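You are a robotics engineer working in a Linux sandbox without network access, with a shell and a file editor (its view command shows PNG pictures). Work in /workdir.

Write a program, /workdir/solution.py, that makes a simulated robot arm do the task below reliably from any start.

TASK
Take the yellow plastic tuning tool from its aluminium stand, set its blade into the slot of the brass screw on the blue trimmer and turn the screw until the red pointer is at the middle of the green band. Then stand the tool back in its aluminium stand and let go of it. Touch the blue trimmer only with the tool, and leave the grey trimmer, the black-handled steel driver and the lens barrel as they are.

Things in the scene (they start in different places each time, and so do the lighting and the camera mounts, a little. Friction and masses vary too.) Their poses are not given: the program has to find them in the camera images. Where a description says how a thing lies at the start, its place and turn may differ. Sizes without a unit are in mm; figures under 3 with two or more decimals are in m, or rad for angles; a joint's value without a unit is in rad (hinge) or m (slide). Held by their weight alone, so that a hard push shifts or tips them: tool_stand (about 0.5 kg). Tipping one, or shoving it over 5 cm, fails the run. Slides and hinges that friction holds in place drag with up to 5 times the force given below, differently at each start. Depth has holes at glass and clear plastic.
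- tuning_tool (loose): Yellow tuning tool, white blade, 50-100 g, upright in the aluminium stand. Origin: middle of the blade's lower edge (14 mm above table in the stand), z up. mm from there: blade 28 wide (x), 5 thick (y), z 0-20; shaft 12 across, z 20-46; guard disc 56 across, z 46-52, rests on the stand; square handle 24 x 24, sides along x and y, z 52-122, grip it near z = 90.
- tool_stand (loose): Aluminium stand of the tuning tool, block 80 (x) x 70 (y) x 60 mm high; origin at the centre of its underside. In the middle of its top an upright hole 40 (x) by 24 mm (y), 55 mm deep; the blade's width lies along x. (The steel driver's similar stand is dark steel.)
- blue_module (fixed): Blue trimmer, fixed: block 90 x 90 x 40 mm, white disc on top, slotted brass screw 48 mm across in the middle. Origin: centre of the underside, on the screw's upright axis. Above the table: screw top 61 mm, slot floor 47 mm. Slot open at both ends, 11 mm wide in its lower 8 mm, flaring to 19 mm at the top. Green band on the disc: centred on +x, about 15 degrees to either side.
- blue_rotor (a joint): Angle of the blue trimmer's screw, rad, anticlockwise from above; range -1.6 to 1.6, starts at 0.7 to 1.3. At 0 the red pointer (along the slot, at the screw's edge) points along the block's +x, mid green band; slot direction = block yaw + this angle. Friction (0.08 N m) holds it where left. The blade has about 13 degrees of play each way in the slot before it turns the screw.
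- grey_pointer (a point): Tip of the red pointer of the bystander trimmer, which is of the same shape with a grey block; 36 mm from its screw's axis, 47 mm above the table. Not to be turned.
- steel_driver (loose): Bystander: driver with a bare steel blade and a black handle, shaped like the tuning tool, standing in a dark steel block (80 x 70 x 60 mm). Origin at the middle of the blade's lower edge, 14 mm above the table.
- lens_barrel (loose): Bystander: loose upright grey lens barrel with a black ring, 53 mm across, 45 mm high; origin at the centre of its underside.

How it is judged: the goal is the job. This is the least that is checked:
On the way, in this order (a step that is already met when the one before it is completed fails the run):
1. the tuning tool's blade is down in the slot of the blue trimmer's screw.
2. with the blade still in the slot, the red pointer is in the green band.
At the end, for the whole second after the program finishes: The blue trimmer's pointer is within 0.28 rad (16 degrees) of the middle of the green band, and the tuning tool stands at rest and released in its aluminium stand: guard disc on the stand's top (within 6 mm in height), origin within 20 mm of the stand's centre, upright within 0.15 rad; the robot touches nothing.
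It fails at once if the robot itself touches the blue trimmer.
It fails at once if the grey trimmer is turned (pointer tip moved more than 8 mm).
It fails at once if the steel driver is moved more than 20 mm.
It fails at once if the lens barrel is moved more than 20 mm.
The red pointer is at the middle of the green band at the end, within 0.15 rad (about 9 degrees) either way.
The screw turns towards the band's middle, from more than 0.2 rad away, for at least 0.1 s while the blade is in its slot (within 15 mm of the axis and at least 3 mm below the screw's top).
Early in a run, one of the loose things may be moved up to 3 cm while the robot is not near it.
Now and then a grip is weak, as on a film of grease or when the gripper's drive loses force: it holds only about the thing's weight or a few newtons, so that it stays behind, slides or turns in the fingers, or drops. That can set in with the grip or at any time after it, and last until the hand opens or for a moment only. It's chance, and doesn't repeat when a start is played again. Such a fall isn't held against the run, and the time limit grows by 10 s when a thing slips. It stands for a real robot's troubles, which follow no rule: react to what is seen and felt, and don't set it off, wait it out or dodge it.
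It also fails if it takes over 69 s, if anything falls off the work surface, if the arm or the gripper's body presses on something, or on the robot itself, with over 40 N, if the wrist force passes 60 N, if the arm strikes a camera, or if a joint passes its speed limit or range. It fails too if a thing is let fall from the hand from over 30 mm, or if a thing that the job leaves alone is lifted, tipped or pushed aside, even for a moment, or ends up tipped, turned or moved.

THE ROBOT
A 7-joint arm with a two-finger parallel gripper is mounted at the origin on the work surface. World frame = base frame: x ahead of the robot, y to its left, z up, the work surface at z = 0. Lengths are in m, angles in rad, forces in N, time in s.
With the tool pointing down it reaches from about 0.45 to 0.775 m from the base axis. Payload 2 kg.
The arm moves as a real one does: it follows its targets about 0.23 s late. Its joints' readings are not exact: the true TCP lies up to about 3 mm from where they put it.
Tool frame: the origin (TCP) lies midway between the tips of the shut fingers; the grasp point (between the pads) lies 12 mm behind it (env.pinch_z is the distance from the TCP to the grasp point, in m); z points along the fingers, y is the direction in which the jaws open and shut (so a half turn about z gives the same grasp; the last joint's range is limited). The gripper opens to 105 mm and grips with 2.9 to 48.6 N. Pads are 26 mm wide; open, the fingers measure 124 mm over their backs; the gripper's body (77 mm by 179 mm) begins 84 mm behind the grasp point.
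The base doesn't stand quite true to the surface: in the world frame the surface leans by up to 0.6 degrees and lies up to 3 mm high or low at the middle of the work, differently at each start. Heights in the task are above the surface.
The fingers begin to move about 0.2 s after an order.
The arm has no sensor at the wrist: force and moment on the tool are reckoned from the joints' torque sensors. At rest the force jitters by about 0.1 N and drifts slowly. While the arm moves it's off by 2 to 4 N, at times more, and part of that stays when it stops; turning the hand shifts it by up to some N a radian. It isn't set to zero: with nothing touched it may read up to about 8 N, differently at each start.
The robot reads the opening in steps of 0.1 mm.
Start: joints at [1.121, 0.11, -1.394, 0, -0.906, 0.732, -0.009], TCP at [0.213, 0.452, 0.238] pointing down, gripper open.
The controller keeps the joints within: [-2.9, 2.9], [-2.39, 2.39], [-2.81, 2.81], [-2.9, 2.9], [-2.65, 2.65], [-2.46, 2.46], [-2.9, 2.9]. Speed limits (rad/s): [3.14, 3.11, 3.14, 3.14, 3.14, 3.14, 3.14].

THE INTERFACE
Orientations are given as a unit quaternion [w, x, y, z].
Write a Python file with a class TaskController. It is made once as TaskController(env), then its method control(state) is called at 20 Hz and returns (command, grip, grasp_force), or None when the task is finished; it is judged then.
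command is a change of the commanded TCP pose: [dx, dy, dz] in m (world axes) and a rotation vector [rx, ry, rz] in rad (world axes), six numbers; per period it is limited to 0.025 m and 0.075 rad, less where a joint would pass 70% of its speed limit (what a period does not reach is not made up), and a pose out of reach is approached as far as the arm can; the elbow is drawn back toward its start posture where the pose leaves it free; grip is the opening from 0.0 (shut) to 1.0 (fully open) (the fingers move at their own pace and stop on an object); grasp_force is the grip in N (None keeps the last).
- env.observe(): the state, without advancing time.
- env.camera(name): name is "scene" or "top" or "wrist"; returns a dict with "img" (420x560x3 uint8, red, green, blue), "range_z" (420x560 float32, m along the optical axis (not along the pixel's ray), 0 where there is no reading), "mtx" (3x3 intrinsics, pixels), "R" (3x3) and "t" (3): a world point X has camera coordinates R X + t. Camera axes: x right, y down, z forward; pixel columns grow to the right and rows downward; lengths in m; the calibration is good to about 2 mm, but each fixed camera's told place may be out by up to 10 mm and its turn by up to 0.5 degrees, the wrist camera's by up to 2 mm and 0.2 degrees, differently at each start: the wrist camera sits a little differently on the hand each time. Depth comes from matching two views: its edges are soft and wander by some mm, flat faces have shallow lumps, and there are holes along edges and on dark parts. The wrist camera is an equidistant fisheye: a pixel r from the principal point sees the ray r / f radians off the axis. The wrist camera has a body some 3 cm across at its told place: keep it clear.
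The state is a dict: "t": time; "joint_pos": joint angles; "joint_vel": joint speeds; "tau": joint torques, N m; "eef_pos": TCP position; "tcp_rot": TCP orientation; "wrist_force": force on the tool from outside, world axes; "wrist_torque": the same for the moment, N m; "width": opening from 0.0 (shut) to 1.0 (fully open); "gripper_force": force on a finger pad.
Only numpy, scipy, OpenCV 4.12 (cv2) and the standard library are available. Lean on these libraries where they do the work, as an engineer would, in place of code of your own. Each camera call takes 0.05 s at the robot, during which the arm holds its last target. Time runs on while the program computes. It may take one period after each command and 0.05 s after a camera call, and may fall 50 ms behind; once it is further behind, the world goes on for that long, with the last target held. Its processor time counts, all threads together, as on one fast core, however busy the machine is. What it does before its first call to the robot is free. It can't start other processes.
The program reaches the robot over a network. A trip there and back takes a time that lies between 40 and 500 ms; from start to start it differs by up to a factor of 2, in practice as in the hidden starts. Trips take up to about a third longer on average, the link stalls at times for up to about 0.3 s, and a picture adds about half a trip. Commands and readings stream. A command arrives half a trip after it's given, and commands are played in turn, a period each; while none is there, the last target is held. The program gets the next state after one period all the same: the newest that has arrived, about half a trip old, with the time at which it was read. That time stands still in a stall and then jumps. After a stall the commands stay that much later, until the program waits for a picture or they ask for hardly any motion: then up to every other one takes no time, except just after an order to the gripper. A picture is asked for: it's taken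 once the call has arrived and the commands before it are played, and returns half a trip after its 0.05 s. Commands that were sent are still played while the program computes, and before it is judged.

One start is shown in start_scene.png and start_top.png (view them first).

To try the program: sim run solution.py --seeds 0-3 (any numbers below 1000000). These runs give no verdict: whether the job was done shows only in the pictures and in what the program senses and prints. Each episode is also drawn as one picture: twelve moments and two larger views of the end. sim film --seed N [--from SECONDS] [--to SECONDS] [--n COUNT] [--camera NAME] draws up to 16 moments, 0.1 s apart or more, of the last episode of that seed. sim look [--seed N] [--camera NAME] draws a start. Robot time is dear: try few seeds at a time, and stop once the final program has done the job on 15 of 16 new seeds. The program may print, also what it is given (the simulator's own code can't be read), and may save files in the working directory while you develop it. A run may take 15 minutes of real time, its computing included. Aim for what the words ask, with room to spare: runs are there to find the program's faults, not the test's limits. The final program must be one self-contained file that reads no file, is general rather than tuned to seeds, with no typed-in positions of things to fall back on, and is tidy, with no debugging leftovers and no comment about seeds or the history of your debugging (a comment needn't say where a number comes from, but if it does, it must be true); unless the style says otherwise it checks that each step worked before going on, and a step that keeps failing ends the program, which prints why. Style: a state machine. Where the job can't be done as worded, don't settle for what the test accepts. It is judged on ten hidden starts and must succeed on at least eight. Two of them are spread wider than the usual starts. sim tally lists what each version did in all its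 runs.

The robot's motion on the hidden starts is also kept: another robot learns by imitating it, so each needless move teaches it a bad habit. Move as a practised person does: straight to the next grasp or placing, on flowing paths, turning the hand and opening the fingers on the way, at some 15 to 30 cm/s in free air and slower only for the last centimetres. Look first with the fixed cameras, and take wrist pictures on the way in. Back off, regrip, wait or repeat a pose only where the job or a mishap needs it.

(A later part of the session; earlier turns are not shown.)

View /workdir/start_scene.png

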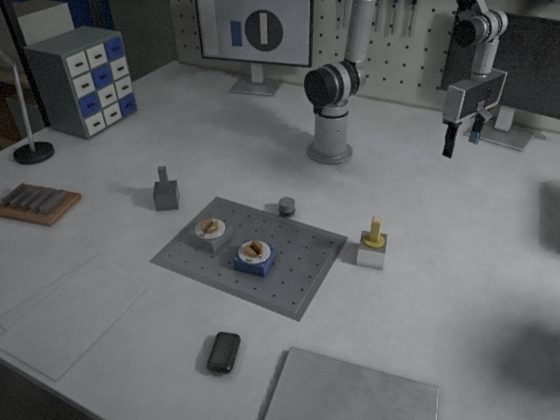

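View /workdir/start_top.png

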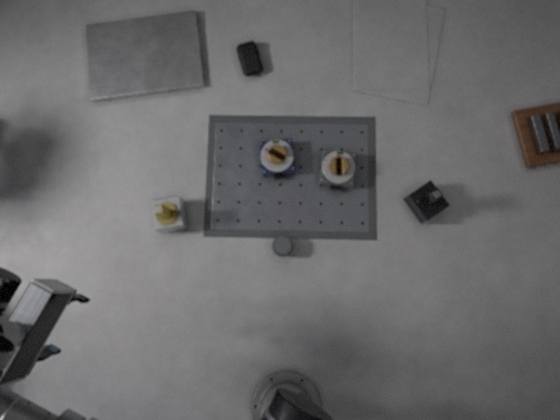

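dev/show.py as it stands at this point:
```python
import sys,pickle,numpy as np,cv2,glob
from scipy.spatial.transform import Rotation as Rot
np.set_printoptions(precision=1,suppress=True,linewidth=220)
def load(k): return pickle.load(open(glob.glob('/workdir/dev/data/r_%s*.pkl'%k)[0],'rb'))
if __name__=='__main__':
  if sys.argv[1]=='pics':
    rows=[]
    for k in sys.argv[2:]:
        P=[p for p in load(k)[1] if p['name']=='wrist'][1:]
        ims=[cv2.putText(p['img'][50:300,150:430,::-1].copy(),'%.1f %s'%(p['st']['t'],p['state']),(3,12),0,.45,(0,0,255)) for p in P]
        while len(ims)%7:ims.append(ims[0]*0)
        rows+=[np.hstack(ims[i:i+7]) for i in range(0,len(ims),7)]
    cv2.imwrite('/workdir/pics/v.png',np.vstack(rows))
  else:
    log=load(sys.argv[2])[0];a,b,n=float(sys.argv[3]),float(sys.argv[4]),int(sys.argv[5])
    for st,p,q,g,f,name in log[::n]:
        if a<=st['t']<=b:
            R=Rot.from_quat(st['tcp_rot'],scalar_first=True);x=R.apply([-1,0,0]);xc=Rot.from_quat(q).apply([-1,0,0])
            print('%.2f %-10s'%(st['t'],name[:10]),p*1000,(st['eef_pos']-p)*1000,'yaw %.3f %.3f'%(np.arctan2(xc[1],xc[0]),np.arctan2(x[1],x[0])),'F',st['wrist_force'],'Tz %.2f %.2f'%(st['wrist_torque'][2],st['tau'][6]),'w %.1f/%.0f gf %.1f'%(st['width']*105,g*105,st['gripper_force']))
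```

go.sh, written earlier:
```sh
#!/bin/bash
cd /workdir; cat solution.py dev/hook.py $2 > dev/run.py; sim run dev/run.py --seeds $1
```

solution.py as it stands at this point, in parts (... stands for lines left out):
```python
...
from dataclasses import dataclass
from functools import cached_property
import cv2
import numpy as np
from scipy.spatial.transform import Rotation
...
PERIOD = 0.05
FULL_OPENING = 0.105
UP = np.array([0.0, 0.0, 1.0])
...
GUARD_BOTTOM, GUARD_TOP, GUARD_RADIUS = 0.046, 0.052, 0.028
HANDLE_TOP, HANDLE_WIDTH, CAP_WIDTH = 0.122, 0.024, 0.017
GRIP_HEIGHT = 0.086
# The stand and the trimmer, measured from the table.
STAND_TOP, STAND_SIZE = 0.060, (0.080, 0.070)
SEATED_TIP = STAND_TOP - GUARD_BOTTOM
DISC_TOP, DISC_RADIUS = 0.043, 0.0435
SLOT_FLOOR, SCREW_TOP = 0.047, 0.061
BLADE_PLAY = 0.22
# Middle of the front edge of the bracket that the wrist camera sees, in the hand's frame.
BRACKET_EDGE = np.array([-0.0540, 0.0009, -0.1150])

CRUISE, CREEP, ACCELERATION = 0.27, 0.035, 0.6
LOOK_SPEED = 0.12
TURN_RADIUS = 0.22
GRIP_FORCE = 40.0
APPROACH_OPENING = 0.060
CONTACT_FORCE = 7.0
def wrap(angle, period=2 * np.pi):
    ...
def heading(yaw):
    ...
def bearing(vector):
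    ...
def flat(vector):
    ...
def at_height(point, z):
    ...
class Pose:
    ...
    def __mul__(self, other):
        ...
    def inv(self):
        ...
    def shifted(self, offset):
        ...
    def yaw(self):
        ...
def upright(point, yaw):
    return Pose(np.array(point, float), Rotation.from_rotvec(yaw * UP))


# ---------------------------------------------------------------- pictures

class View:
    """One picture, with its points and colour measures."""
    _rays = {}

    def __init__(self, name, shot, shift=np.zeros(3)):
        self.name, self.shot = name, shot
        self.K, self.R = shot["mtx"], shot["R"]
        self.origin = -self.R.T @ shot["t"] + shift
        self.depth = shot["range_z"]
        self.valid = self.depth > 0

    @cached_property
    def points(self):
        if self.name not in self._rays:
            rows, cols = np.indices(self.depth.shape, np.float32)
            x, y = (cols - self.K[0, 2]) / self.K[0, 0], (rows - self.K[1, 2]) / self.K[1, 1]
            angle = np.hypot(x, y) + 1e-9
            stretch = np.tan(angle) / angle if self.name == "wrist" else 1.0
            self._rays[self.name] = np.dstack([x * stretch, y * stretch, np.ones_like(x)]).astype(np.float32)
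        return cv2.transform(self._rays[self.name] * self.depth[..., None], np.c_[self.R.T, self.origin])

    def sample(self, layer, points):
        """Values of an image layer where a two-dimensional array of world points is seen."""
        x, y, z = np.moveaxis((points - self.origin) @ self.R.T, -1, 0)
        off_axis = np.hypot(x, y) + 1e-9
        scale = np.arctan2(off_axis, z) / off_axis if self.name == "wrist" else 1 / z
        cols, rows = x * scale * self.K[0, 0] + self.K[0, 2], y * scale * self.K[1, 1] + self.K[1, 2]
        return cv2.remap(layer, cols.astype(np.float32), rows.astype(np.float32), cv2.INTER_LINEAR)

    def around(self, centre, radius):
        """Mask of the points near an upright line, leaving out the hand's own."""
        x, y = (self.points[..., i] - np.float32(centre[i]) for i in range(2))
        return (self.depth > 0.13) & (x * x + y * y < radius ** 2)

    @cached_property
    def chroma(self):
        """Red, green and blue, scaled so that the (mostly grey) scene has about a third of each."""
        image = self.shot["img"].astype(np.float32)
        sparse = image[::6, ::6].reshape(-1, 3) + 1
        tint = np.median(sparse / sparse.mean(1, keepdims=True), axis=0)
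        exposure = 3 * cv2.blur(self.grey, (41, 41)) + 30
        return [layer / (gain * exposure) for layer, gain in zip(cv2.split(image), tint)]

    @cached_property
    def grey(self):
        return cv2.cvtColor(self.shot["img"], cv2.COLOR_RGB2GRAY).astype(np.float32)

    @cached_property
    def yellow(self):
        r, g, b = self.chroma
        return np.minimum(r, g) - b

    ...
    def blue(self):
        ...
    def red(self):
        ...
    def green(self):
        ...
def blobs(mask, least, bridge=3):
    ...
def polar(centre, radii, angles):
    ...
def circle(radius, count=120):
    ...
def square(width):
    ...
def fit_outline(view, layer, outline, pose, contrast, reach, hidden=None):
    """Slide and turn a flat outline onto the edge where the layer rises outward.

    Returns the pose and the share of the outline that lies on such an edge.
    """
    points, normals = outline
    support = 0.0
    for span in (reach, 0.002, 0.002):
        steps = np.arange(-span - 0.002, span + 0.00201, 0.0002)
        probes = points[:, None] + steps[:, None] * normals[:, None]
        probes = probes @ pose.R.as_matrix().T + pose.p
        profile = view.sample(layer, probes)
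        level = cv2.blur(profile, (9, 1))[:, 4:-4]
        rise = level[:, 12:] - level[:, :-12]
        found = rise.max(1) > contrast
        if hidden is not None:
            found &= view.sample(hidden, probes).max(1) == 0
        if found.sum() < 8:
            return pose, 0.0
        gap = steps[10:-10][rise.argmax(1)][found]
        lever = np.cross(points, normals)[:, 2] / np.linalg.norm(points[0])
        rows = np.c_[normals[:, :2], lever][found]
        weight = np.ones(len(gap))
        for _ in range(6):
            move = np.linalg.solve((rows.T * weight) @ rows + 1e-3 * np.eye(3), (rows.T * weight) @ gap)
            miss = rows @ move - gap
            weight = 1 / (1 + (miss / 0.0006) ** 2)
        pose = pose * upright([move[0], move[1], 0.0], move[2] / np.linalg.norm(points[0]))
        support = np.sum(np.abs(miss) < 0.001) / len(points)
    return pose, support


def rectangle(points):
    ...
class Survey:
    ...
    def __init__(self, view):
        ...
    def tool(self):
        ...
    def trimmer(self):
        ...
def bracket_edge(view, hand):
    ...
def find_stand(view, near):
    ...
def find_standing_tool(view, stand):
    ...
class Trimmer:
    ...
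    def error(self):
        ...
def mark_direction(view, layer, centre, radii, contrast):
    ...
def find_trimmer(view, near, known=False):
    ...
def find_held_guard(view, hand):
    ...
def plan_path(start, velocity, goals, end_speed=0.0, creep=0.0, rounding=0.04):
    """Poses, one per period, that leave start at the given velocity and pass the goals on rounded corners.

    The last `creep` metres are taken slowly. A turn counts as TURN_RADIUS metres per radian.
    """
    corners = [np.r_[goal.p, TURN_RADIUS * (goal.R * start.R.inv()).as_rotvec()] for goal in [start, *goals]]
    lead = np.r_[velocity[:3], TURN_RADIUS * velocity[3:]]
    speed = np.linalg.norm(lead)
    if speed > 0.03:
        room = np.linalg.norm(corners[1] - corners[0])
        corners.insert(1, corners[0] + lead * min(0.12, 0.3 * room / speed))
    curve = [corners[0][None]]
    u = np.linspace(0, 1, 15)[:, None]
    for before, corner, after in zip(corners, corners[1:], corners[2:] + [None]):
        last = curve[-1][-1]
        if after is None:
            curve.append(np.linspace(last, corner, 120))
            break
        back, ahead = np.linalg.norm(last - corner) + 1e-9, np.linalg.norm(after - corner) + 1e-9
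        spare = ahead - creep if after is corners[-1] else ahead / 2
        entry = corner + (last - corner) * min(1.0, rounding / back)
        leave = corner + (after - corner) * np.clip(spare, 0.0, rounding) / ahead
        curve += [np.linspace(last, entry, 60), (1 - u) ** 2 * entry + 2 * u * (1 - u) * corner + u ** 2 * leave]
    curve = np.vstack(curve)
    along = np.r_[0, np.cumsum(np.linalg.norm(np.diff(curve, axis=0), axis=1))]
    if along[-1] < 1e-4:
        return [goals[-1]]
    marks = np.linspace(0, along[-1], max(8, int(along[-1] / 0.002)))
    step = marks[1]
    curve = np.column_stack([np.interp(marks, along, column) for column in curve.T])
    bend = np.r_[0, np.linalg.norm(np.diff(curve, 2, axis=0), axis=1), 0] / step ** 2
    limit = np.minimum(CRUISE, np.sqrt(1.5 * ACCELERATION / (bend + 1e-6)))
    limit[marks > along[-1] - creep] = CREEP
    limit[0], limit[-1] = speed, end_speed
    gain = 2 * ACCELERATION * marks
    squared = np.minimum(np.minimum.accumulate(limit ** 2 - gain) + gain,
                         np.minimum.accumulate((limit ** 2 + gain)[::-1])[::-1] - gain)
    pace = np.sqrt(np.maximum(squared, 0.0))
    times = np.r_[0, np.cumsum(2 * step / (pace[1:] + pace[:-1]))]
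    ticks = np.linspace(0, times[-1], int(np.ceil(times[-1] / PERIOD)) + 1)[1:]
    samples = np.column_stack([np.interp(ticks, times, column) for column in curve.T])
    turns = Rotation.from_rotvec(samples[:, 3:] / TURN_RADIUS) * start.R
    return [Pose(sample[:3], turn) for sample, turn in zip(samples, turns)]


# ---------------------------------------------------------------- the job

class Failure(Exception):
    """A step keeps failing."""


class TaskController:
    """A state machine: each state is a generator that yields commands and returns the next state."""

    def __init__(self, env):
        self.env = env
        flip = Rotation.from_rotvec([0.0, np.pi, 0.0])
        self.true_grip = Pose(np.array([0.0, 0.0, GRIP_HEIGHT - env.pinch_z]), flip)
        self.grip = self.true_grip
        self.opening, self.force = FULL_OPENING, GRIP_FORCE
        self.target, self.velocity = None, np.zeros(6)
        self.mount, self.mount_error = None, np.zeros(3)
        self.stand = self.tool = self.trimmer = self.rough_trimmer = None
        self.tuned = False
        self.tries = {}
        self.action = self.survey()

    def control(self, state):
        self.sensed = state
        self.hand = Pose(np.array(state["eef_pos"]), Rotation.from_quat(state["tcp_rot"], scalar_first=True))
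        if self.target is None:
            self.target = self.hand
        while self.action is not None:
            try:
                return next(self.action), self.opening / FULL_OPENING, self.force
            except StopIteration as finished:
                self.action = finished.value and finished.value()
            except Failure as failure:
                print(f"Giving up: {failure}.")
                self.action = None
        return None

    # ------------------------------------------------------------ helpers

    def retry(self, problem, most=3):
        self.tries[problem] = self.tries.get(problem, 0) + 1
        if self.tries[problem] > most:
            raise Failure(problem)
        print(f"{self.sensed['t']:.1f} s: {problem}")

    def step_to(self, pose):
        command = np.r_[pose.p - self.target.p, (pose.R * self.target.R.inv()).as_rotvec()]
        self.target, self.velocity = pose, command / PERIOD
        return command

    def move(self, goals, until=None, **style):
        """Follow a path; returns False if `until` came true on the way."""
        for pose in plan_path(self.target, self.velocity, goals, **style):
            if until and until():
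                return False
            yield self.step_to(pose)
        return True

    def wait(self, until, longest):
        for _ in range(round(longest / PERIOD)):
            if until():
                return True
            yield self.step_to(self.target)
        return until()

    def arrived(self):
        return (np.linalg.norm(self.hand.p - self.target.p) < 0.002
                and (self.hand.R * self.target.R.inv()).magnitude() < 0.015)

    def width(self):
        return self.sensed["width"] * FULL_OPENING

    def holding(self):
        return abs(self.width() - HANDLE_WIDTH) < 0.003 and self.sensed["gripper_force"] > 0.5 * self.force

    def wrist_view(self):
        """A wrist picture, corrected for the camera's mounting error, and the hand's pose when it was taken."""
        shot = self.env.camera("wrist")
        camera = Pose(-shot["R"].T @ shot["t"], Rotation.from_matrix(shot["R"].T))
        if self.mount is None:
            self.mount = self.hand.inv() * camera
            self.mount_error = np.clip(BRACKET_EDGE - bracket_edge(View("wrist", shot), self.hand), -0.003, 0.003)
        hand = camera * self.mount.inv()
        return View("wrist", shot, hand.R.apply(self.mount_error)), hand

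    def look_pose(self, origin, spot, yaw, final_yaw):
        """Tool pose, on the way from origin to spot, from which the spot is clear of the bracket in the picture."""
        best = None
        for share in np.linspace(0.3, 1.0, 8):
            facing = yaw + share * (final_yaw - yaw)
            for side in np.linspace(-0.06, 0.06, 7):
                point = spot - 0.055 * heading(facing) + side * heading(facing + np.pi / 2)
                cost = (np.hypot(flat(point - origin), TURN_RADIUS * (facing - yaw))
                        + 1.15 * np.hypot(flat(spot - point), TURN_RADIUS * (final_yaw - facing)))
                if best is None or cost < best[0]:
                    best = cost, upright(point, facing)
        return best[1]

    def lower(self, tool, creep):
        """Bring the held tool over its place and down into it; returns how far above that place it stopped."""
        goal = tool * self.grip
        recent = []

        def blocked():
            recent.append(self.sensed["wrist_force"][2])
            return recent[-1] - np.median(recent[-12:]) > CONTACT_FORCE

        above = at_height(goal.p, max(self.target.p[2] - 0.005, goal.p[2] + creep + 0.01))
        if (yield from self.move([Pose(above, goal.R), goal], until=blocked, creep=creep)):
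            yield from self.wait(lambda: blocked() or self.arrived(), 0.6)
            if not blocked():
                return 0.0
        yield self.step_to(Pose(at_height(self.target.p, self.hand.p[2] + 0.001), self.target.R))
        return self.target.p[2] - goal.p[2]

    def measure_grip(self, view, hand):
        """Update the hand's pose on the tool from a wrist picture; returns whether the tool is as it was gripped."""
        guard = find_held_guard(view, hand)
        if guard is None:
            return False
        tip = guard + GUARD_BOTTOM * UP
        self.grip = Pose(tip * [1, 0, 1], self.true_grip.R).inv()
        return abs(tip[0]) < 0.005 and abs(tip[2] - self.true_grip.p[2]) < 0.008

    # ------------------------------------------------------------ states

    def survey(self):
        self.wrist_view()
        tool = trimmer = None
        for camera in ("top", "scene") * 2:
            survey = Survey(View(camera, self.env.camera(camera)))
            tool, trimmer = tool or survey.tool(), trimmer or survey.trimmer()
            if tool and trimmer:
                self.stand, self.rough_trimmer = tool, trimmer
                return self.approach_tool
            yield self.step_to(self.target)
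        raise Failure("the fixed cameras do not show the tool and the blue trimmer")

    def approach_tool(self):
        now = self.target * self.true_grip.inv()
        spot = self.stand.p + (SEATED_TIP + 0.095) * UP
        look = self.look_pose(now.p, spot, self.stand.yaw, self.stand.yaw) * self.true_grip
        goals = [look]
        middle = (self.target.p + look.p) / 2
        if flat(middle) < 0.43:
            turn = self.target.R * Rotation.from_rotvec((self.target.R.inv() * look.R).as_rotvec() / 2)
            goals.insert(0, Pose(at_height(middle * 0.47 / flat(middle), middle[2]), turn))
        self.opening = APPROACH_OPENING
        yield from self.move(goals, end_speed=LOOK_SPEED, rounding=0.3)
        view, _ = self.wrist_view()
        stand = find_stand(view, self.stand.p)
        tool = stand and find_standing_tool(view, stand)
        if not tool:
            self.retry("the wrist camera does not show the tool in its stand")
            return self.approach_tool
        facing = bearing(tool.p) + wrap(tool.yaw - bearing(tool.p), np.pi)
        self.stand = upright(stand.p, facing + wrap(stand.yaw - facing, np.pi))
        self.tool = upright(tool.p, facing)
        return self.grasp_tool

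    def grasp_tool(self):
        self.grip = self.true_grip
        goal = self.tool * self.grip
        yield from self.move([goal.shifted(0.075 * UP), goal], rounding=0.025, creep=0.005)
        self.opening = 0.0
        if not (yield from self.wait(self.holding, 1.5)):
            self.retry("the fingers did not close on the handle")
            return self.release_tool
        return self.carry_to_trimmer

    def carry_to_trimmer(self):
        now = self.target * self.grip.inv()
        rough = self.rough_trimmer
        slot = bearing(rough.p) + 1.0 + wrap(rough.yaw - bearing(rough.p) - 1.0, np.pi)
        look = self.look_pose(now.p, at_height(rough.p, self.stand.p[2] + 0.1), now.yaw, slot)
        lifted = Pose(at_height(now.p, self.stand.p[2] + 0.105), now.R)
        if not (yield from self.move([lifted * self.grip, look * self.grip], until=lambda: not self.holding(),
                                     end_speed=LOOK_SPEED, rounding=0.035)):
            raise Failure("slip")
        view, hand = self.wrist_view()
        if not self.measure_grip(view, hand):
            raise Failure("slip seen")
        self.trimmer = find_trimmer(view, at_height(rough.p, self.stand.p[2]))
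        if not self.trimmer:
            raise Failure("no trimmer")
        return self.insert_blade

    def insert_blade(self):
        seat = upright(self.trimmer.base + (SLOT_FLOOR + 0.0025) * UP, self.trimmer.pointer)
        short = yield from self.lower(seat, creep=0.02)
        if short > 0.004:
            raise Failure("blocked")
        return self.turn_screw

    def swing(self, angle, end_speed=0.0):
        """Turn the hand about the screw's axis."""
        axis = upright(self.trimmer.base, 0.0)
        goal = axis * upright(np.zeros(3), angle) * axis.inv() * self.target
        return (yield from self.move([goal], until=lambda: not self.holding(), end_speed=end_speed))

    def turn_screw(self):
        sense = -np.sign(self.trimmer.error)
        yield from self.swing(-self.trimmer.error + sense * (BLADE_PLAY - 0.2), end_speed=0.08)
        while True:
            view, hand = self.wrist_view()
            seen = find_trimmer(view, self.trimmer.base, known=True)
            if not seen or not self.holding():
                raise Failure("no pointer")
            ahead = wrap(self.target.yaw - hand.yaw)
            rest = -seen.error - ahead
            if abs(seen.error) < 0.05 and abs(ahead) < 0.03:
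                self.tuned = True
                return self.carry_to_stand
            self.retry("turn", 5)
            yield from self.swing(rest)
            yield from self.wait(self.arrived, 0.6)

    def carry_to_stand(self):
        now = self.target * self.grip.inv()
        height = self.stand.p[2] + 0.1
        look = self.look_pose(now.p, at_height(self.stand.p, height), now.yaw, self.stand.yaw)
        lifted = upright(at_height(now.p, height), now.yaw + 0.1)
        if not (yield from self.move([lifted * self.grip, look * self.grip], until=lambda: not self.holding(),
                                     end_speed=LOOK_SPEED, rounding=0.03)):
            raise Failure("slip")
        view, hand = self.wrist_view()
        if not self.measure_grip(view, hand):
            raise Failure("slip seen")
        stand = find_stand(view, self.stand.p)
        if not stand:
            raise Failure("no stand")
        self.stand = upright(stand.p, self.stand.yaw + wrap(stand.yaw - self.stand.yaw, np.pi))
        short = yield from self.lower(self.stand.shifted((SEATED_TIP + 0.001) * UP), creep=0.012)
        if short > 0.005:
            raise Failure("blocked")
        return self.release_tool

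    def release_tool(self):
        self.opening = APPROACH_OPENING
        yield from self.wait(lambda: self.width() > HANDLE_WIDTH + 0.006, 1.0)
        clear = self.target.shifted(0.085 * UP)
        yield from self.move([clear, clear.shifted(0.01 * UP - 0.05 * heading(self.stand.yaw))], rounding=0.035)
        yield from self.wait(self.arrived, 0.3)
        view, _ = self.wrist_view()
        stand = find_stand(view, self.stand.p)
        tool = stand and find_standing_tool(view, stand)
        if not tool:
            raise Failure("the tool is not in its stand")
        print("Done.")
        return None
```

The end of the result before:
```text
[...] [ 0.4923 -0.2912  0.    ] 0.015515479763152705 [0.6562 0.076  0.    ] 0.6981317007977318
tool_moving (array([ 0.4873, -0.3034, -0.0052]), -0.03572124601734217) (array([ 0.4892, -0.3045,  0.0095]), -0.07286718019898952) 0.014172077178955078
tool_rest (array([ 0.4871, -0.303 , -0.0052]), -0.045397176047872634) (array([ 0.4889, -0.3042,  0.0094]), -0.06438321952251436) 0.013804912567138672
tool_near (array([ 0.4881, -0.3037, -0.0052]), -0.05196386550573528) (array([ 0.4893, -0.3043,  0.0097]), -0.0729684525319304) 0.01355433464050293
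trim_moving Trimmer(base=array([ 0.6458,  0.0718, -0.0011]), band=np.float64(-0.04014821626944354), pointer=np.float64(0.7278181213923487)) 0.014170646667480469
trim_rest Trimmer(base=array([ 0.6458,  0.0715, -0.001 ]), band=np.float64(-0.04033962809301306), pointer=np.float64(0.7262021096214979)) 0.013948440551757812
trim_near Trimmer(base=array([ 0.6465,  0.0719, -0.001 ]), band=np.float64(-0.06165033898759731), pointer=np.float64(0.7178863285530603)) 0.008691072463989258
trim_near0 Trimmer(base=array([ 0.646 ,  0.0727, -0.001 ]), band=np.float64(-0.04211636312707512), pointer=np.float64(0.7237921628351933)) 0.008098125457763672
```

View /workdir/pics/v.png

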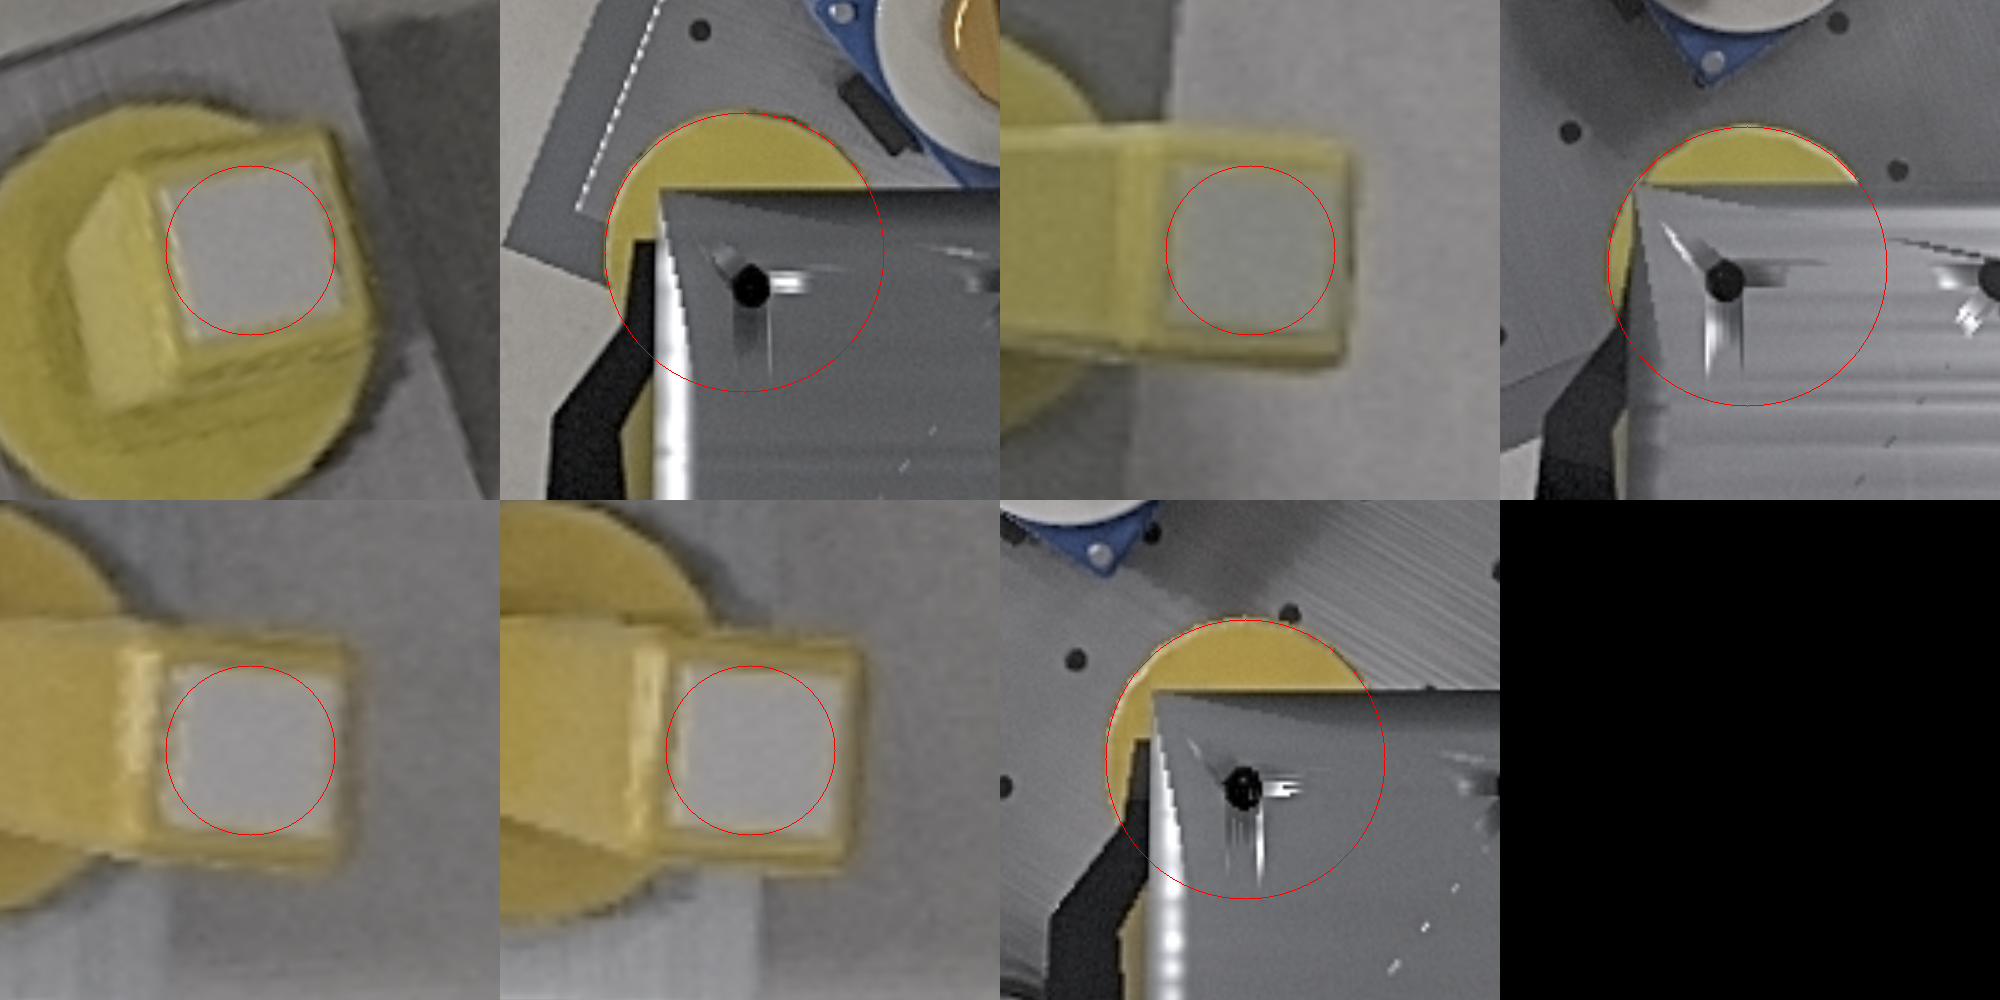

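```bash
cd /workdir; python3 - <<'E'
s=open('solution.py').read()
def rep(a,b):
    global s
    assert a in s,a
    s=s.replace(a,b)
a=s.index('    @cached_property\n    def chroma');b=s.index('    @cached_property\n    def yellow')
s=s[:a]+'''    @cached_property
    def light(self):
        return cv2.transform(self.shot["img"].astype(np.float32), np.ones((1, 3))) + 30

    @cached_property
    def chroma(self):
        """Shares of red, green and blue, balanced so that the (mostly grey) scene is neutral."""
        image = self.shot["img"].astype(np.float32)
        sparse = image[::6, ::6].reshape(-1, 3) + 1
        tint = np.median(sparse / sparse.mean(1, keepdims=True), axis=0)
        return [layer / (gain * self.light) for layer, gain in zip(cv2.split(image), tint)]

'''+s[b:]
rep("view.grey","view.light")
rep('''        profile = view.sample(layer, probes)
''','''        light = view.sample(view.light, probes)
        profile = view.sample(layer, probes) * light / light.mean(1, keepdims=True)
''')
rep("-0.0540, 0.0009, -0.1150","-0.0540, 0.0003, -0.1153")
rep("np.linspace(-0.06, 0.06, 7)","np.linspace(-0.045, 0.045, 7)")
a=s.index('    def measure_grip');b=s.index('    # ------------------------------------------------------------ states')
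s=s[:a]+'''    def measure_grip(self, view, hand):
        """Update the hand's pose on the tool from a wrist picture; returns whether the tool is as it was gripped."""
        guard = find_held_guard(view, hand)
        if guard is None:
            return False
        tip = guard + GUARD_BOTTOM * UP
        self.grip = Pose(tip * [1, 0, 1], self.true_grip.R).inv()
        return abs(tip[0]) < 0.007 and abs(tip[2] - self.true_grip.p[2]) < 0.006

    def close_fingers(self):
        self.opening = 0.0
        return (yield from self.wait(self.holding, 1.2))

    def lift(self, height, turn=0.0):
        """Start to lift the tool out of its place; returns whether it came along."""
        goal = Pose(self.target.p + height * UP, Rotation.from_rotvec(turn * UP) * self.target.R)
        yield from self.move([goal], until=self.grip_failed, end_speed=LOOK_SPEED)
        return self.measure_grip(*self.wrist_view()) and self.holding()

    def grip_failed(self):
        return not self.holding()

    def regrip(self, seat):
        """Set the tool down where it stands, loosen the fingers around it and grip it afresh."""
        self.retry("the grip is weak", 5)
        yield from self.move([Pose(at_height(self.target.p, (seat * self.grip).p[2]), self.target.R)])
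        self.opening = HANDLE_WIDTH + 0.012
        yield from self.wait(lambda: self.width() > self.opening - 0.001, 0.8)
        self.grip = self.true_grip
        yield from self.move([Pose(at_height(self.target.p, (seat * self.grip).p[2]), self.target.R)])
        return (yield from self.close_fingers())

'''+s[b:]
a=s.index('    def grasp_tool');b=s.index('    def release_tool')
s=s[:a]+'''    def grasp_tool(self):
        self.grip = self.true_grip
        goal = self.tool * self.grip
        yield from self.move([goal.shifted(0.075 * UP), goal], rounding=0.025, creep=0.005)
        if not (yield from self.close_fingers()):
            self.retry("the fingers did not close on the handle")
            return self.release_tool
        return self.lift_tool

    def lift_tool(self):
        if (yield from self.lift(0.04)):
            return self.carry_to_trimmer
        return self.lift_tool if (yield from self.regrip(self.tool)) else self.release_tool

    def carry_to_trimmer(self):
        now = self.target * self.grip.inv()
        rough = self.rough_trimmer
        slot = bearing(rough.p) + 1.0 + wrap(rough.yaw - bearing(rough.p) - 1.0, np.pi)
        look = self.look_pose(now.p, at_height(rough.p, self.stand.p[2] + 0.1), now.yaw, slot)
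        lifted = Pose(at_height(now.p, self.stand.p[2] + 0.105), now.R)
        if not (yield from self.move([lifted * self.grip, look * self.grip], until=self.grip_failed,
                                     end_speed=LOOK_SPEED, rounding=0.035)):
            return self.recover
        view, hand = self.wrist_view()
        if not self.measure_grip(view, hand):
            return self.recover
        self.trimmer = find_trimmer(view, at_height(rough.p, self.stand.p[2]))
        if not self.trimmer:
            raise Failure("no trimmer")
        return self.insert_blade

    def recover(self):
        for _ in range(8):
            view, hand = self.wrist_view()
            self.measure_grip(view, hand)
            yield from self.wait(lambda: False, 0.3)
        self.env.camera("top"), self.env.camera("scene")
        raise Failure("slip")

    def slot_seat(self):
        return upright(self.trimmer.base + (SLOT_FLOOR + 0.002) * UP, self.trimmer.pointer)

    def insert_blade(self):
        self.grip = Pose(self.grip.p * UP, self.grip.R)
        short = yield from self.lower(self.slot_seat(), creep=0.018)
        if short > 0.004:
            raise Failure("blocked")
        return self.turn_screw

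    def turn_screw(self):
        play, margin = BLADE_PLAY, 0.2
        while True:
            sense = -np.sign(self.trimmer.error)
            goal = upright(self.slot_seat().p, self.trimmer.band + sense * (play - margin)) * self.grip
            yield from self.move([Pose(self.target.p, goal.R)], until=self.grip_failed, end_speed=0.4 * margin)
            if not margin:
                yield from self.wait(lambda: abs(wrap(self.hand.yaw - self.target.yaw)) < 0.02, 0.6)
            if not self.holding():
                if not (yield from self.regrip(self.slot_seat())):
                    return self.recover
            view, hand = self.wrist_view()
            seen = find_trimmer(view, self.trimmer.base, known=True)
            if not seen:
                raise Failure("no pointer")
            self.trimmer.pointer = self.trimmer.band + seen.error
            if not margin and abs(seen.error) < 0.06:
                self.tuned = True
                return self.withdraw_blade
            if not margin:
                self.retry("the pointer is not in the middle of the band", 4)
            play, margin = np.clip(abs(wrap(hand.yaw + np.pi - self.trimmer.pointer)), 0.08, 0.5), 0.0

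    def withdraw_blade(self):
        slack = wrap(self.trimmer.pointer - (self.target * self.grip.inv()).yaw)
        if (yield from self.lift(0.03, turn=0.6 * slack)):
            return self.carry_to_stand
        return self.withdraw_blade if (yield from self.regrip(self.slot_seat())) else self.recover

    def carry_to_stand(self):
        now = self.target * self.grip.inv()
        height = self.stand.p[2] + 0.1
        look = self.look_pose(now.p, at_height(self.stand.p, height), now.yaw, self.stand.yaw)
        lifted = upright(at_height(now.p, height), now.yaw)
        if not (yield from self.move([lifted * self.grip, look * self.grip], until=self.grip_failed,
                                     end_speed=LOOK_SPEED, rounding=0.03)):
            return self.recover
        view, hand = self.wrist_view()
        if not self.measure_grip(view, hand):
            return self.recover
        stand = find_stand(view, self.stand.p)
        if not stand:
            raise Failure("no stand")
        self.stand = upright(stand.p, self.stand.yaw + wrap(stand.yaw - self.stand.yaw, np.pi))
        short = yield from self.lower(self.stand.shifted((SEATED_TIP + 0.001) * UP), creep=0.008)
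        if short > 0.005:
            raise Failure("blocked")
        return self.release_tool

'''+s[b:]
open('solution.py','w').write(s)
E
dev/go.sh 3-10
```

```text
seed 3: ran (15.87 s)
  peaks (forces smoothed over 0.04 s; joint_speed as a share of its limit): {'wrist_N': 1.63, 'joint_speed': 0.13}
  printed:
    stand (array([ 0.5   ,  0.241 , -0.0025]), -0.068)
    tool (array([0.4998, 0.243 , 0.0119]), -0.144)
    guard None False
    4.2 s: the grip is weak
    guard None False
    6.2 s: the grip is weak
    guard None False
    8.2 s: the grip is weak
    guard None False
    10.2 s: the grip is weak
    guard None False
    12.2 s: the grip is weak
    guard None False
    Giving up: the grip is weak.
    215285933 0.0 approach_tool | 2.0 grasp_tool | 3.8 lift_tool | 14.4 None
seed 4: ran (17.54 s)
  peaks (forces smoothed over 0.04 s; joint_speed as a share of its limit): {'wrist_N': 2.06, 'joint_speed': 0.19}
  printed:
    stand (array([ 0.6251, -0.2642,  0.0015]), -0.046)
    tool (array([ 0.6283, -0.2653,  0.016 ]), -0.07)
    guard None False
    5.9 s: the grip is weak
    guard None False
    8.0 s: the grip is weak
    guard None False
    9.9 s: the grip is weak
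    guard None False
    11.9 s: the grip is weak
    guard None False
    14.0 s: the grip is weak
    guard None False
    Giving up: the grip is weak.
    215287728 0.0 approach_tool | 3.5 grasp_tool | 5.5 lift_tool | 16.0 None
seed 5: ran (17.35 s)
  peaks (forces smoothed over 0.04 s; joint_speed as a share of its limit): {'wrist_N': 1.91, 'joint_speed': 0.13}
  printed:
    stand (array([ 0.6141,  0.2648, -0.0013]), -0.04)
    tool (array([0.6136, 0.2667, 0.0137]), -0.025)
    guard [ 5.   1.  40.8] False
    4.7 s: the grip is weak
    guard [ 5.4  1.  40.9] False
    6.9 s: the grip is weak
    guard [ 7.5  1.6 40.8] False
    9.1 s: the grip is weak
    guard [ 9.5  1.6 40.8] False
    11.4 s: the grip is weak
    guard [11.2  1.6 40.8] False
    13.6 s: the grip is weak
    guard [12.4  1.6 40.6] False
    Giving up: the grip is weak.
    215285463 0.0 approach_tool | 2.4 grasp_tool | 4.3 lift_tool | 15.8 None
seed 6: ran (18.21 s, 0.05 s of it while the program computed)
  peaks (forces smoothed over 0.04 s; joint_speed as a share of its limit): {'wrist_N': 1.9, 'joint_speed': 0.18}
  printed:
    stand (array([ 5.044e-01, -3.201e-01, -5.000e-04]), -0.393)
    tool (array([ 0.5043, -0.3169,  0.0143]), -0.35)
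    guard None False
    6.0 s: the grip is weak
    guard None False
    7.7 s: the grip is weak
    guard None False
    9.7 s: the grip is weak
    guard None False
    11.7 s: the grip is weak
    guard None False
    14.1 s: the grip is weak
    guard None False
    Giving up: the grip is weak.
    215290869 0.0 approach_tool | 3.7 grasp_tool | 5.8 lift_tool | 16.5 None
seed 7: ran (16.13 s)
  peaks (forces smoothed over 0.04 s; joint_speed as a share of its limit): {'wrist_N': 1.66, 'joint_speed': 0.14}
  printed:
    stand (array([4.658e-01, 1.621e-01, 2.000e-04]), -0.175)
    tool (array([0.4676, 0.163 , 0.0152]), -0.247)
    guard None False
    4.4 s: the grip is weak
    guard None False
    6.4 s: the grip is weak
    guard None False
    8.4 s: the grip is weak
    guard None False
    10.4 s: the grip is weak
    guard None False
    12.6 s: the grip is weak
    guard None False
    Giving up: the grip is weak.
    215303959 0.0 approach_tool | 2.1 grasp_tool | 4.0 lift_tool | 14.7 None
seed 8: ran (18.02 s)
  peaks (forces smoothed over 0.04 s; joint_speed as a share of its limit): {'wrist_N': 2.92, 'joint_speed': 0.39}
  printed:
    stand (array([ 0.4888,  0.3297, -0.0021]), -0.245)
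    tool (array([0.4904, 0.3306, 0.0127]), -0.159)
    guard [ 2.7 -0.  29.9] True
    guard [ 2.4 -0.1 29.8] True
    trim (array([ 0.6823,  0.0296, -0.0014]), np.float64(-0.027), np.float64(0.946), np.float64(0.973))
    trim (array([ 0.6809,  0.03  , -0.0014]), np.float64(-0.032), np.float64(0.354), np.float64(0.386))
    trim (array([ 0.6809,  0.0305, -0.0014]), np.float64(-0.058), np.float64(-0.023), np.float64(0.035))
    guard [ 2.8 -0.1 29.9] True
    guard [ 2.6 -0.2 29.8] True
    stand (array([ 0.4871,  0.3301, -0.0033]), -0.243)
    stand (array([ 0.4885,  0.33  , -0.0023]), -0.251)
    tool (array([0.489 , 0.3304, 0.0127]), -0.243)
    Done.
    215313323 0.0 approach_tool | 2.0 grasp_tool | 4.1 lift_tool | 4.5 carry_to_trimmer | 6.6 insert_blade | 8.3 turn_screw | 10.4 withdraw_blade | 11.0 carry_to_stand | 14.9 release_tool | 16.6 None
seed 9: ran (9.47 s)
  peaks (forces smoothed over 0.04 s; joint_speed as a share of its limit): {'wrist_N': 2.44, 'joint_speed': 0.2}
  printed:
    stand (array([ 0.4203, -0.3517,  0.0006]), -0.395)
    tool (array([ 0.4217, -0.3537,  0.0149]), -0.459)
    guard [ 3.3 -0.1 29.9] True
    guard [ 2.7 -0.  29.9] True
    trim None
    Giving up: no trimmer.
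    215302265 0.0 approach_tool | 4.1 grasp_tool | 6.0 lift_tool | 6.3 carry_to_trimmer | 8.0 None
seed 10: ran (18.85 s)
  peaks (forces smoothed over 0.04 s; joint_speed as a share of its limit): {'wrist_N': 1.74, 'joint_speed': 0.18}
  printed:
    stand (array([ 0.4341, -0.3615, -0.0009]), 0.057)
    tool (array([ 0.4371, -0.3633,  0.0137]), 0.021)
    guard None False
    6.7 s: the grip is weak
    guard None False
    8.9 s: the grip is weak
    guard None False
    10.9 s: the grip is weak
    guard None False
    13.2 s: the grip is weak
    guard None False
    15.4 s: the grip is weak
    guard None False
    Giving up: the grip is weak.
    215312533 0.0 approach_tool | 4.1 grasp_tool | 6.3 lift_tool | 17.4 None
seed 3 drawn, picture: /workdir/pics/film_18_3.png
seed 4 drawn, picture: /workdir/pics/film_18_4.png
seed 5 drawn, picture: /workdir/pics/film_18_5.png
seed 6 drawn, picture: /workdir/pics/film_18_6.png
seed 7 drawn, picture: /workdir/pics/film_18_7.png
seed 8 drawn, picture: /workdir/pics/film_18_8.png
seed 9 drawn, picture: /workdir/pics/film_18_9.png
seed 10 drawn, picture: /workdir/pics/film_18_10.png
8 run
```

```bash
cd /workdir; python3 dev/show.py pics 215285933 215285463 215302265 215312533; python3 dev/show.py log 215285463 3.5 6.2 1
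```

View /workdir/pics/v.png

```text
3.52 grasp_tool [613.6 266.7  90. ] [ 1.   1.5 33.5] yaw -0.025 -0.027 F [ 3.6 -4.  -2.1] Tz 0.12 -0.15 w 60.0/60 gf 0.0
3.58 grasp_tool [613.6 266.7  89.1] [ 0.3  1.1 26. ] yaw -0.025 -0.026 F [ 3.6 -4.3 -1.5] Tz 0.11 -0.10 w 60.0/60 gf 0.0
3.62 grasp_tool [613.6 266.7  88.2] [-0.2  0.8 19.7] yaw -0.025 -0.026 F [ 3.4 -4.6 -1.4] Tz 0.11 -0.16 w 60.0/60 gf 0.0
3.68 grasp_tool [613.6 266.7  88.2] [-0.5  0.7 13.3] yaw -0.025 -0.026 F [ 3.7 -4.5 -1.3] Tz 0.14 -0.09 w 60.0/0 gf 0.0
3.68 grasp_tool [613.6 266.7  88.2] [-0.5  0.7 13.3] yaw -0.025 -0.026 F [ 3.7 -4.5 -1.3] Tz 0.14 -0.09 w 60.0/0 gf 0.0
3.78 grasp_tool [613.6 266.7  88.2] [-0.3  0.6  6.8] yaw -0.025 -0.025 F [ 3.2 -5.1 -1.3] Tz -0.02 -0.26 w 60.0/0 gf 0.0
3.83 grasp_tool [613.6 266.7  88.2] [-0.1  0.7  4.9] yaw -0.025 -0.025 F [ 3.4 -5.3 -1.2] Tz -0.02 -0.30 w 60.0/0 gf 0.0
3.88 grasp_tool [613.6 266.7  88.2] [0.  0.7 3.7] yaw -0.025 -0.025 F [ 3.2 -5.2 -0.7] Tz -0.04 -0.28 w 60.0/0 gf 0.0
3.92 grasp_tool [613.6 266.7  88.2] [0.1 0.7 2.7] yaw -0.025 -0.025 F [ 3.1 -5.1 -0.9] Tz -0.03 -0.30 w 60.0/0 gf 0.0
3.98 grasp_tool [613.6 266.7  88.2] [0.2 0.7 2. ] yaw -0.025 -0.025 F [ 3.  -5.1 -0.4] Tz -0.06 -0.25 w 60.0/0 gf 0.0
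4.03 grasp_tool [613.6 266.7  88.2] [0.2 0.6 1.7] yaw -0.025 -0.025 F [ 3.1 -5.2 -0.4] Tz -0.05 -0.31 w 58.0/0 gf 0.0
4.08 grasp_tool [613.6 266.7  88.2] [0.2 0.6 1.5] yaw -0.025 -0.025 F [ 3.1 -5.1 -0.3] Tz -0.05 -0.26 w 53.0/0 gf 0.0
4.13 grasp_tool [613.6 266.7  88.2] [0.2 0.6 1.3] yaw -0.025 -0.025 F [ 3.1 -5.2 -0.4] Tz -0.06 -0.28 w 44.0/0 gf 0.0
4.18 grasp_tool [613.6 266.7  88.2] [0.3 0.3 1.1] yaw -0.025 -0.025 F [ 3.2 -5.2 -0.4] Tz -0.06 -0.30 w 35.6/0 gf 0.0
4.23 grasp_tool [613.6 266.7  88.2] [0.4 0.2 1. ] yaw -0.025 -0.025 F [ 3.  -5.3 -0.4] Tz -0.07 -0.31 w 27.0/0 gf 0.0
4.27 lift_tool  [613.6 266.7  89.5] [ 0.4  0.2 -0.2] yaw -0.025 -0.025 F [ 3.6 -5.5 -0.3] Tz -0.06 -0.32 w 23.8/0 gf 40.0
4.33 lift_tool  [613.6 266.7  91.2] [ 0.4  0.2 -1.9] yaw -0.025 -0.025 F [ 2.8 -5.   0.7] Tz -0.07 -0.31 w 23.8/0 gf 40.0
4.38 lift_tool  [613.6 266.7  94.6] [ 0.4  0.2 -5.4] yaw -0.025 -0.025 F [ 2.9 -5.1  0.8] Tz -0.07 -0.35 w 23.8/0 gf 40.0
4.43 lift_tool  [613.6 266.7  99.6] [  0.4   0.2 -10.3] yaw -0.025 -0.025 F [ 3.  -5.2  0.8] Tz -0.07 -0.36 w 23.8/0 gf 40.0
4.47 lift_tool  [613.6 266.7 106. ] [  0.4   0.2 -16.7] yaw -0.025 -0.025 F [ 2.9 -5.1  0.8] Tz -0.06 -0.27 w 23.8/0 gf 40.0
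4.53 lift_tool  [613.6 266.7 113.8] [  0.4   0.2 -24.5] yaw -0.025 -0.025 F [ 2.9 -5.2  0.9] Tz -0.07 -0.34 w 23.8/0 gf 40.0
4.58 lift_tool  [613.6 266.7 121.7] [  0.4   0.2 -32.4] yaw -0.025 -0.025 F [ 2.9 -5.2  0.7] Tz -0.07 -0.35 w 23.8/0 gf 40.0
4.62 lift_tool  [613.6 266.7 128.2] [  0.4   0.2 -39. ] yaw -0.025 -0.025 F [ 3.  -5.1  0.8] Tz -0.07 -0.30 w 23.8/0 gf 40.0
4.67 lift_tool  [613.6 266.7 128.9] [  0.4   0.2 -39.6] yaw -0.025 -0.025 F [ 3.  -5.2  0.8] Tz -0.07 -0.34 w 23.8/0 gf 40.0
4.91 lift_tool  [613.6 266.7 126.3] [ -1.   -0.4 -17.9] yaw -0.025 -0.025 F [ 3.  -4.6 -1.8] Tz 0.04 -0.24 w 23.8/0 gf 40.0
4.97 lift_tool  [613.6 266.7 122.4] [ 0.6  0.3 -5. ] yaw -0.025 -0.025 F [ 3.2 -3.7 -0.2] Tz 0.11 -0.20 w 23.8/0 gf 40.0
5.03 lift_tool  [613.6 266.7 117.2] [1.5 0.6 6.3] yaw -0.025 -0.025 F [ 3.7 -3.3  0. ] Tz 0.20 -0.09 w 23.8/0 gf 40.0
5.08 lift_tool  [613.6 266.7 111.3] [ 1.4  0.6 14.9] yaw -0.025 -0.025 F [ 3.6 -3.1 -0.1] Tz 0.25 0.02 w 23.8/0 gf 40.0
5.12 lift_tool  [613.6 266.7 106.6] [ 1.1  0.5 20.5] yaw -0.025 -0.025 F [ 3.7 -3.2 -0.3] Tz 0.25 0.04 w 23.8/0 gf 40.0
5.17 lift_tool  [613.6 266.7 103.3] [ 1.   0.4 23.7] yaw -0.025 -0.025 F [ 3.5 -3.3 -1.1] Tz 0.26 0.04 w 23.8/0 gf 40.0
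5.22 lift_tool  [613.6 266.7 101.7] [ 1.   0.5 25.3] yaw -0.025 -0.025 F [ 3.7 -3.2 -0.5] Tz 0.25 0.01 w 23.8/0 gf 40.0
5.28 lift_tool  [613.6 266.7 100.5] [ 1.1  0.5 25.8] yaw -0.025 -0.025 F [ 3.8 -3.3  0.3] Tz 0.26 0.05 w 23.8/0 gf 40.0
5.32 lift_tool  [613.6 266.7 100.5] [ 1.1  0.5 23.9] yaw -0.025 -0.025 F [ 4.1 -3.4  0.3] Tz 0.29 0.09 w 23.8/36 gf 40.0
5.38 lift_tool  [613.6 266.7 100.5] [ 0.8  0.4 19.1] yaw -0.025 -0.025 F [ 4.2 -3.5 -0.4] Tz 0.33 0.14 w 23.8/36 gf 40.0
5.42 lift_tool  [613.6 266.7 100.5] [ 0.4  0.2 14.2] yaw -0.025 -0.025 F [ 4.2 -3.5 -1.4] Tz 0.33 0.15 w 23.8/36 gf 40.0
5.47 lift_tool  [613.6 266.7 100.5] [-0.  -0.  10.3] yaw -0.025 -0.025 F [ 4.4 -4.3 -2. ] Tz 0.28 0.11 w 23.8/36 gf 40.0
5.53 lift_tool  [613.6 266.7 100.5] [-0.5 -0.2  6.1] yaw -0.025 -0.025 F [ 4.5 -4.7 -2. ] Tz 0.24 0.09 w 23.8/36 gf 40.0
5.57 lift_tool  [613.6 266.7 100.5] [-0.6 -0.2  4.1] yaw -0.025 -0.025 F [ 4.7 -4.9 -2. ] Tz 0.27 0.14 w 23.8/36 gf 40.0
5.62 lift_tool  [613.6 266.7 100.5] [-0.4 -0.2  2.8] yaw -0.025 -0.025 F [ 4.8 -5.2 -1.6] Tz 0.25 0.13 w 26.6/36 gf 0.0
5.67 lift_tool  [613.6 266.7 100.5] [-0.1 -0.1  2.2] yaw -0.025 -0.025 F [ 4.6 -5.2 -1.5] Tz 0.21 0.03 w 32.2/36 gf 0.0
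5.72 lift_tool  [613.6 266.7 100.5] [0.1 0.1 1.9] yaw -0.025 -0.025 F [ 4.8 -5.2 -1.2] Tz 0.24 0.11 w 34.7/36 gf 0.0
5.78 lift_tool  [613.6 266.7  99.4] [0.3 0.1 2.8] yaw -0.025 -0.025 F [ 5.  -5.2 -1.2] Tz 0.24 0.09 w 35.6/36 gf 0.0
5.82 lift_tool  [613.6 266.7  97.7] [0.3 0.1 4.4] yaw -0.025 -0.025 F [ 4.7 -5.5 -1.1] Tz 0.22 0.06 w 35.8/36 gf 0.0
5.88 lift_tool  [613.6 266.7  94.4] [0.3 0.1 7.5] yaw -0.025 -0.025 F [ 4.7 -5.3 -1. ] Tz 0.22 0.13 w 35.9/36 gf 0.0
5.92 lift_tool  [613.6 266.7  91.1] [ 0.3  0.1 10.6] yaw -0.025 -0.025 F [ 4.8 -5.3 -1.1] Tz 0.23 0.15 w 36.0/36 gf 0.0
5.97 lift_tool  [613.6 266.7  89.3] [ 0.3  0.1 12.1] yaw -0.025 -0.025 F [ 5.  -5.2 -0.9] Tz 0.27 0.19 w 36.0/36 gf 0.0
6.03 lift_tool  [613.6 266.7  88.2] [ 0.4  0.2 12.6] yaw -0.025 -0.025 F [ 4.7 -4.9 -0.8] Tz 0.27 0.20 w 36.0/36 gf 0.0
6.08 lift_tool  [613.6 266.7  88.2] [ 0.5  0.2 11.5] yaw -0.025 -0.025 F [ 5.2 -5.2 -0.7] Tz 0.30 0.24 w 36.0/0 gf 0.0
6.12 lift_tool  [613.6 266.7  88.2] [ 0.6  0.3 10. ] yaw -0.025 -0.025 F [ 5.1 -5.1 -0.9] Tz 0.27 0.23 w 36.0/0 gf 0.0
6.17 lift_tool  [613.6 266.7  88.2] [0.4 0.2 7.2] yaw -0.025 -0.025 F [ 4.7 -5.1 -1. ] Tz 0.22 0.14 w 36.0/0 gf 0.0
```

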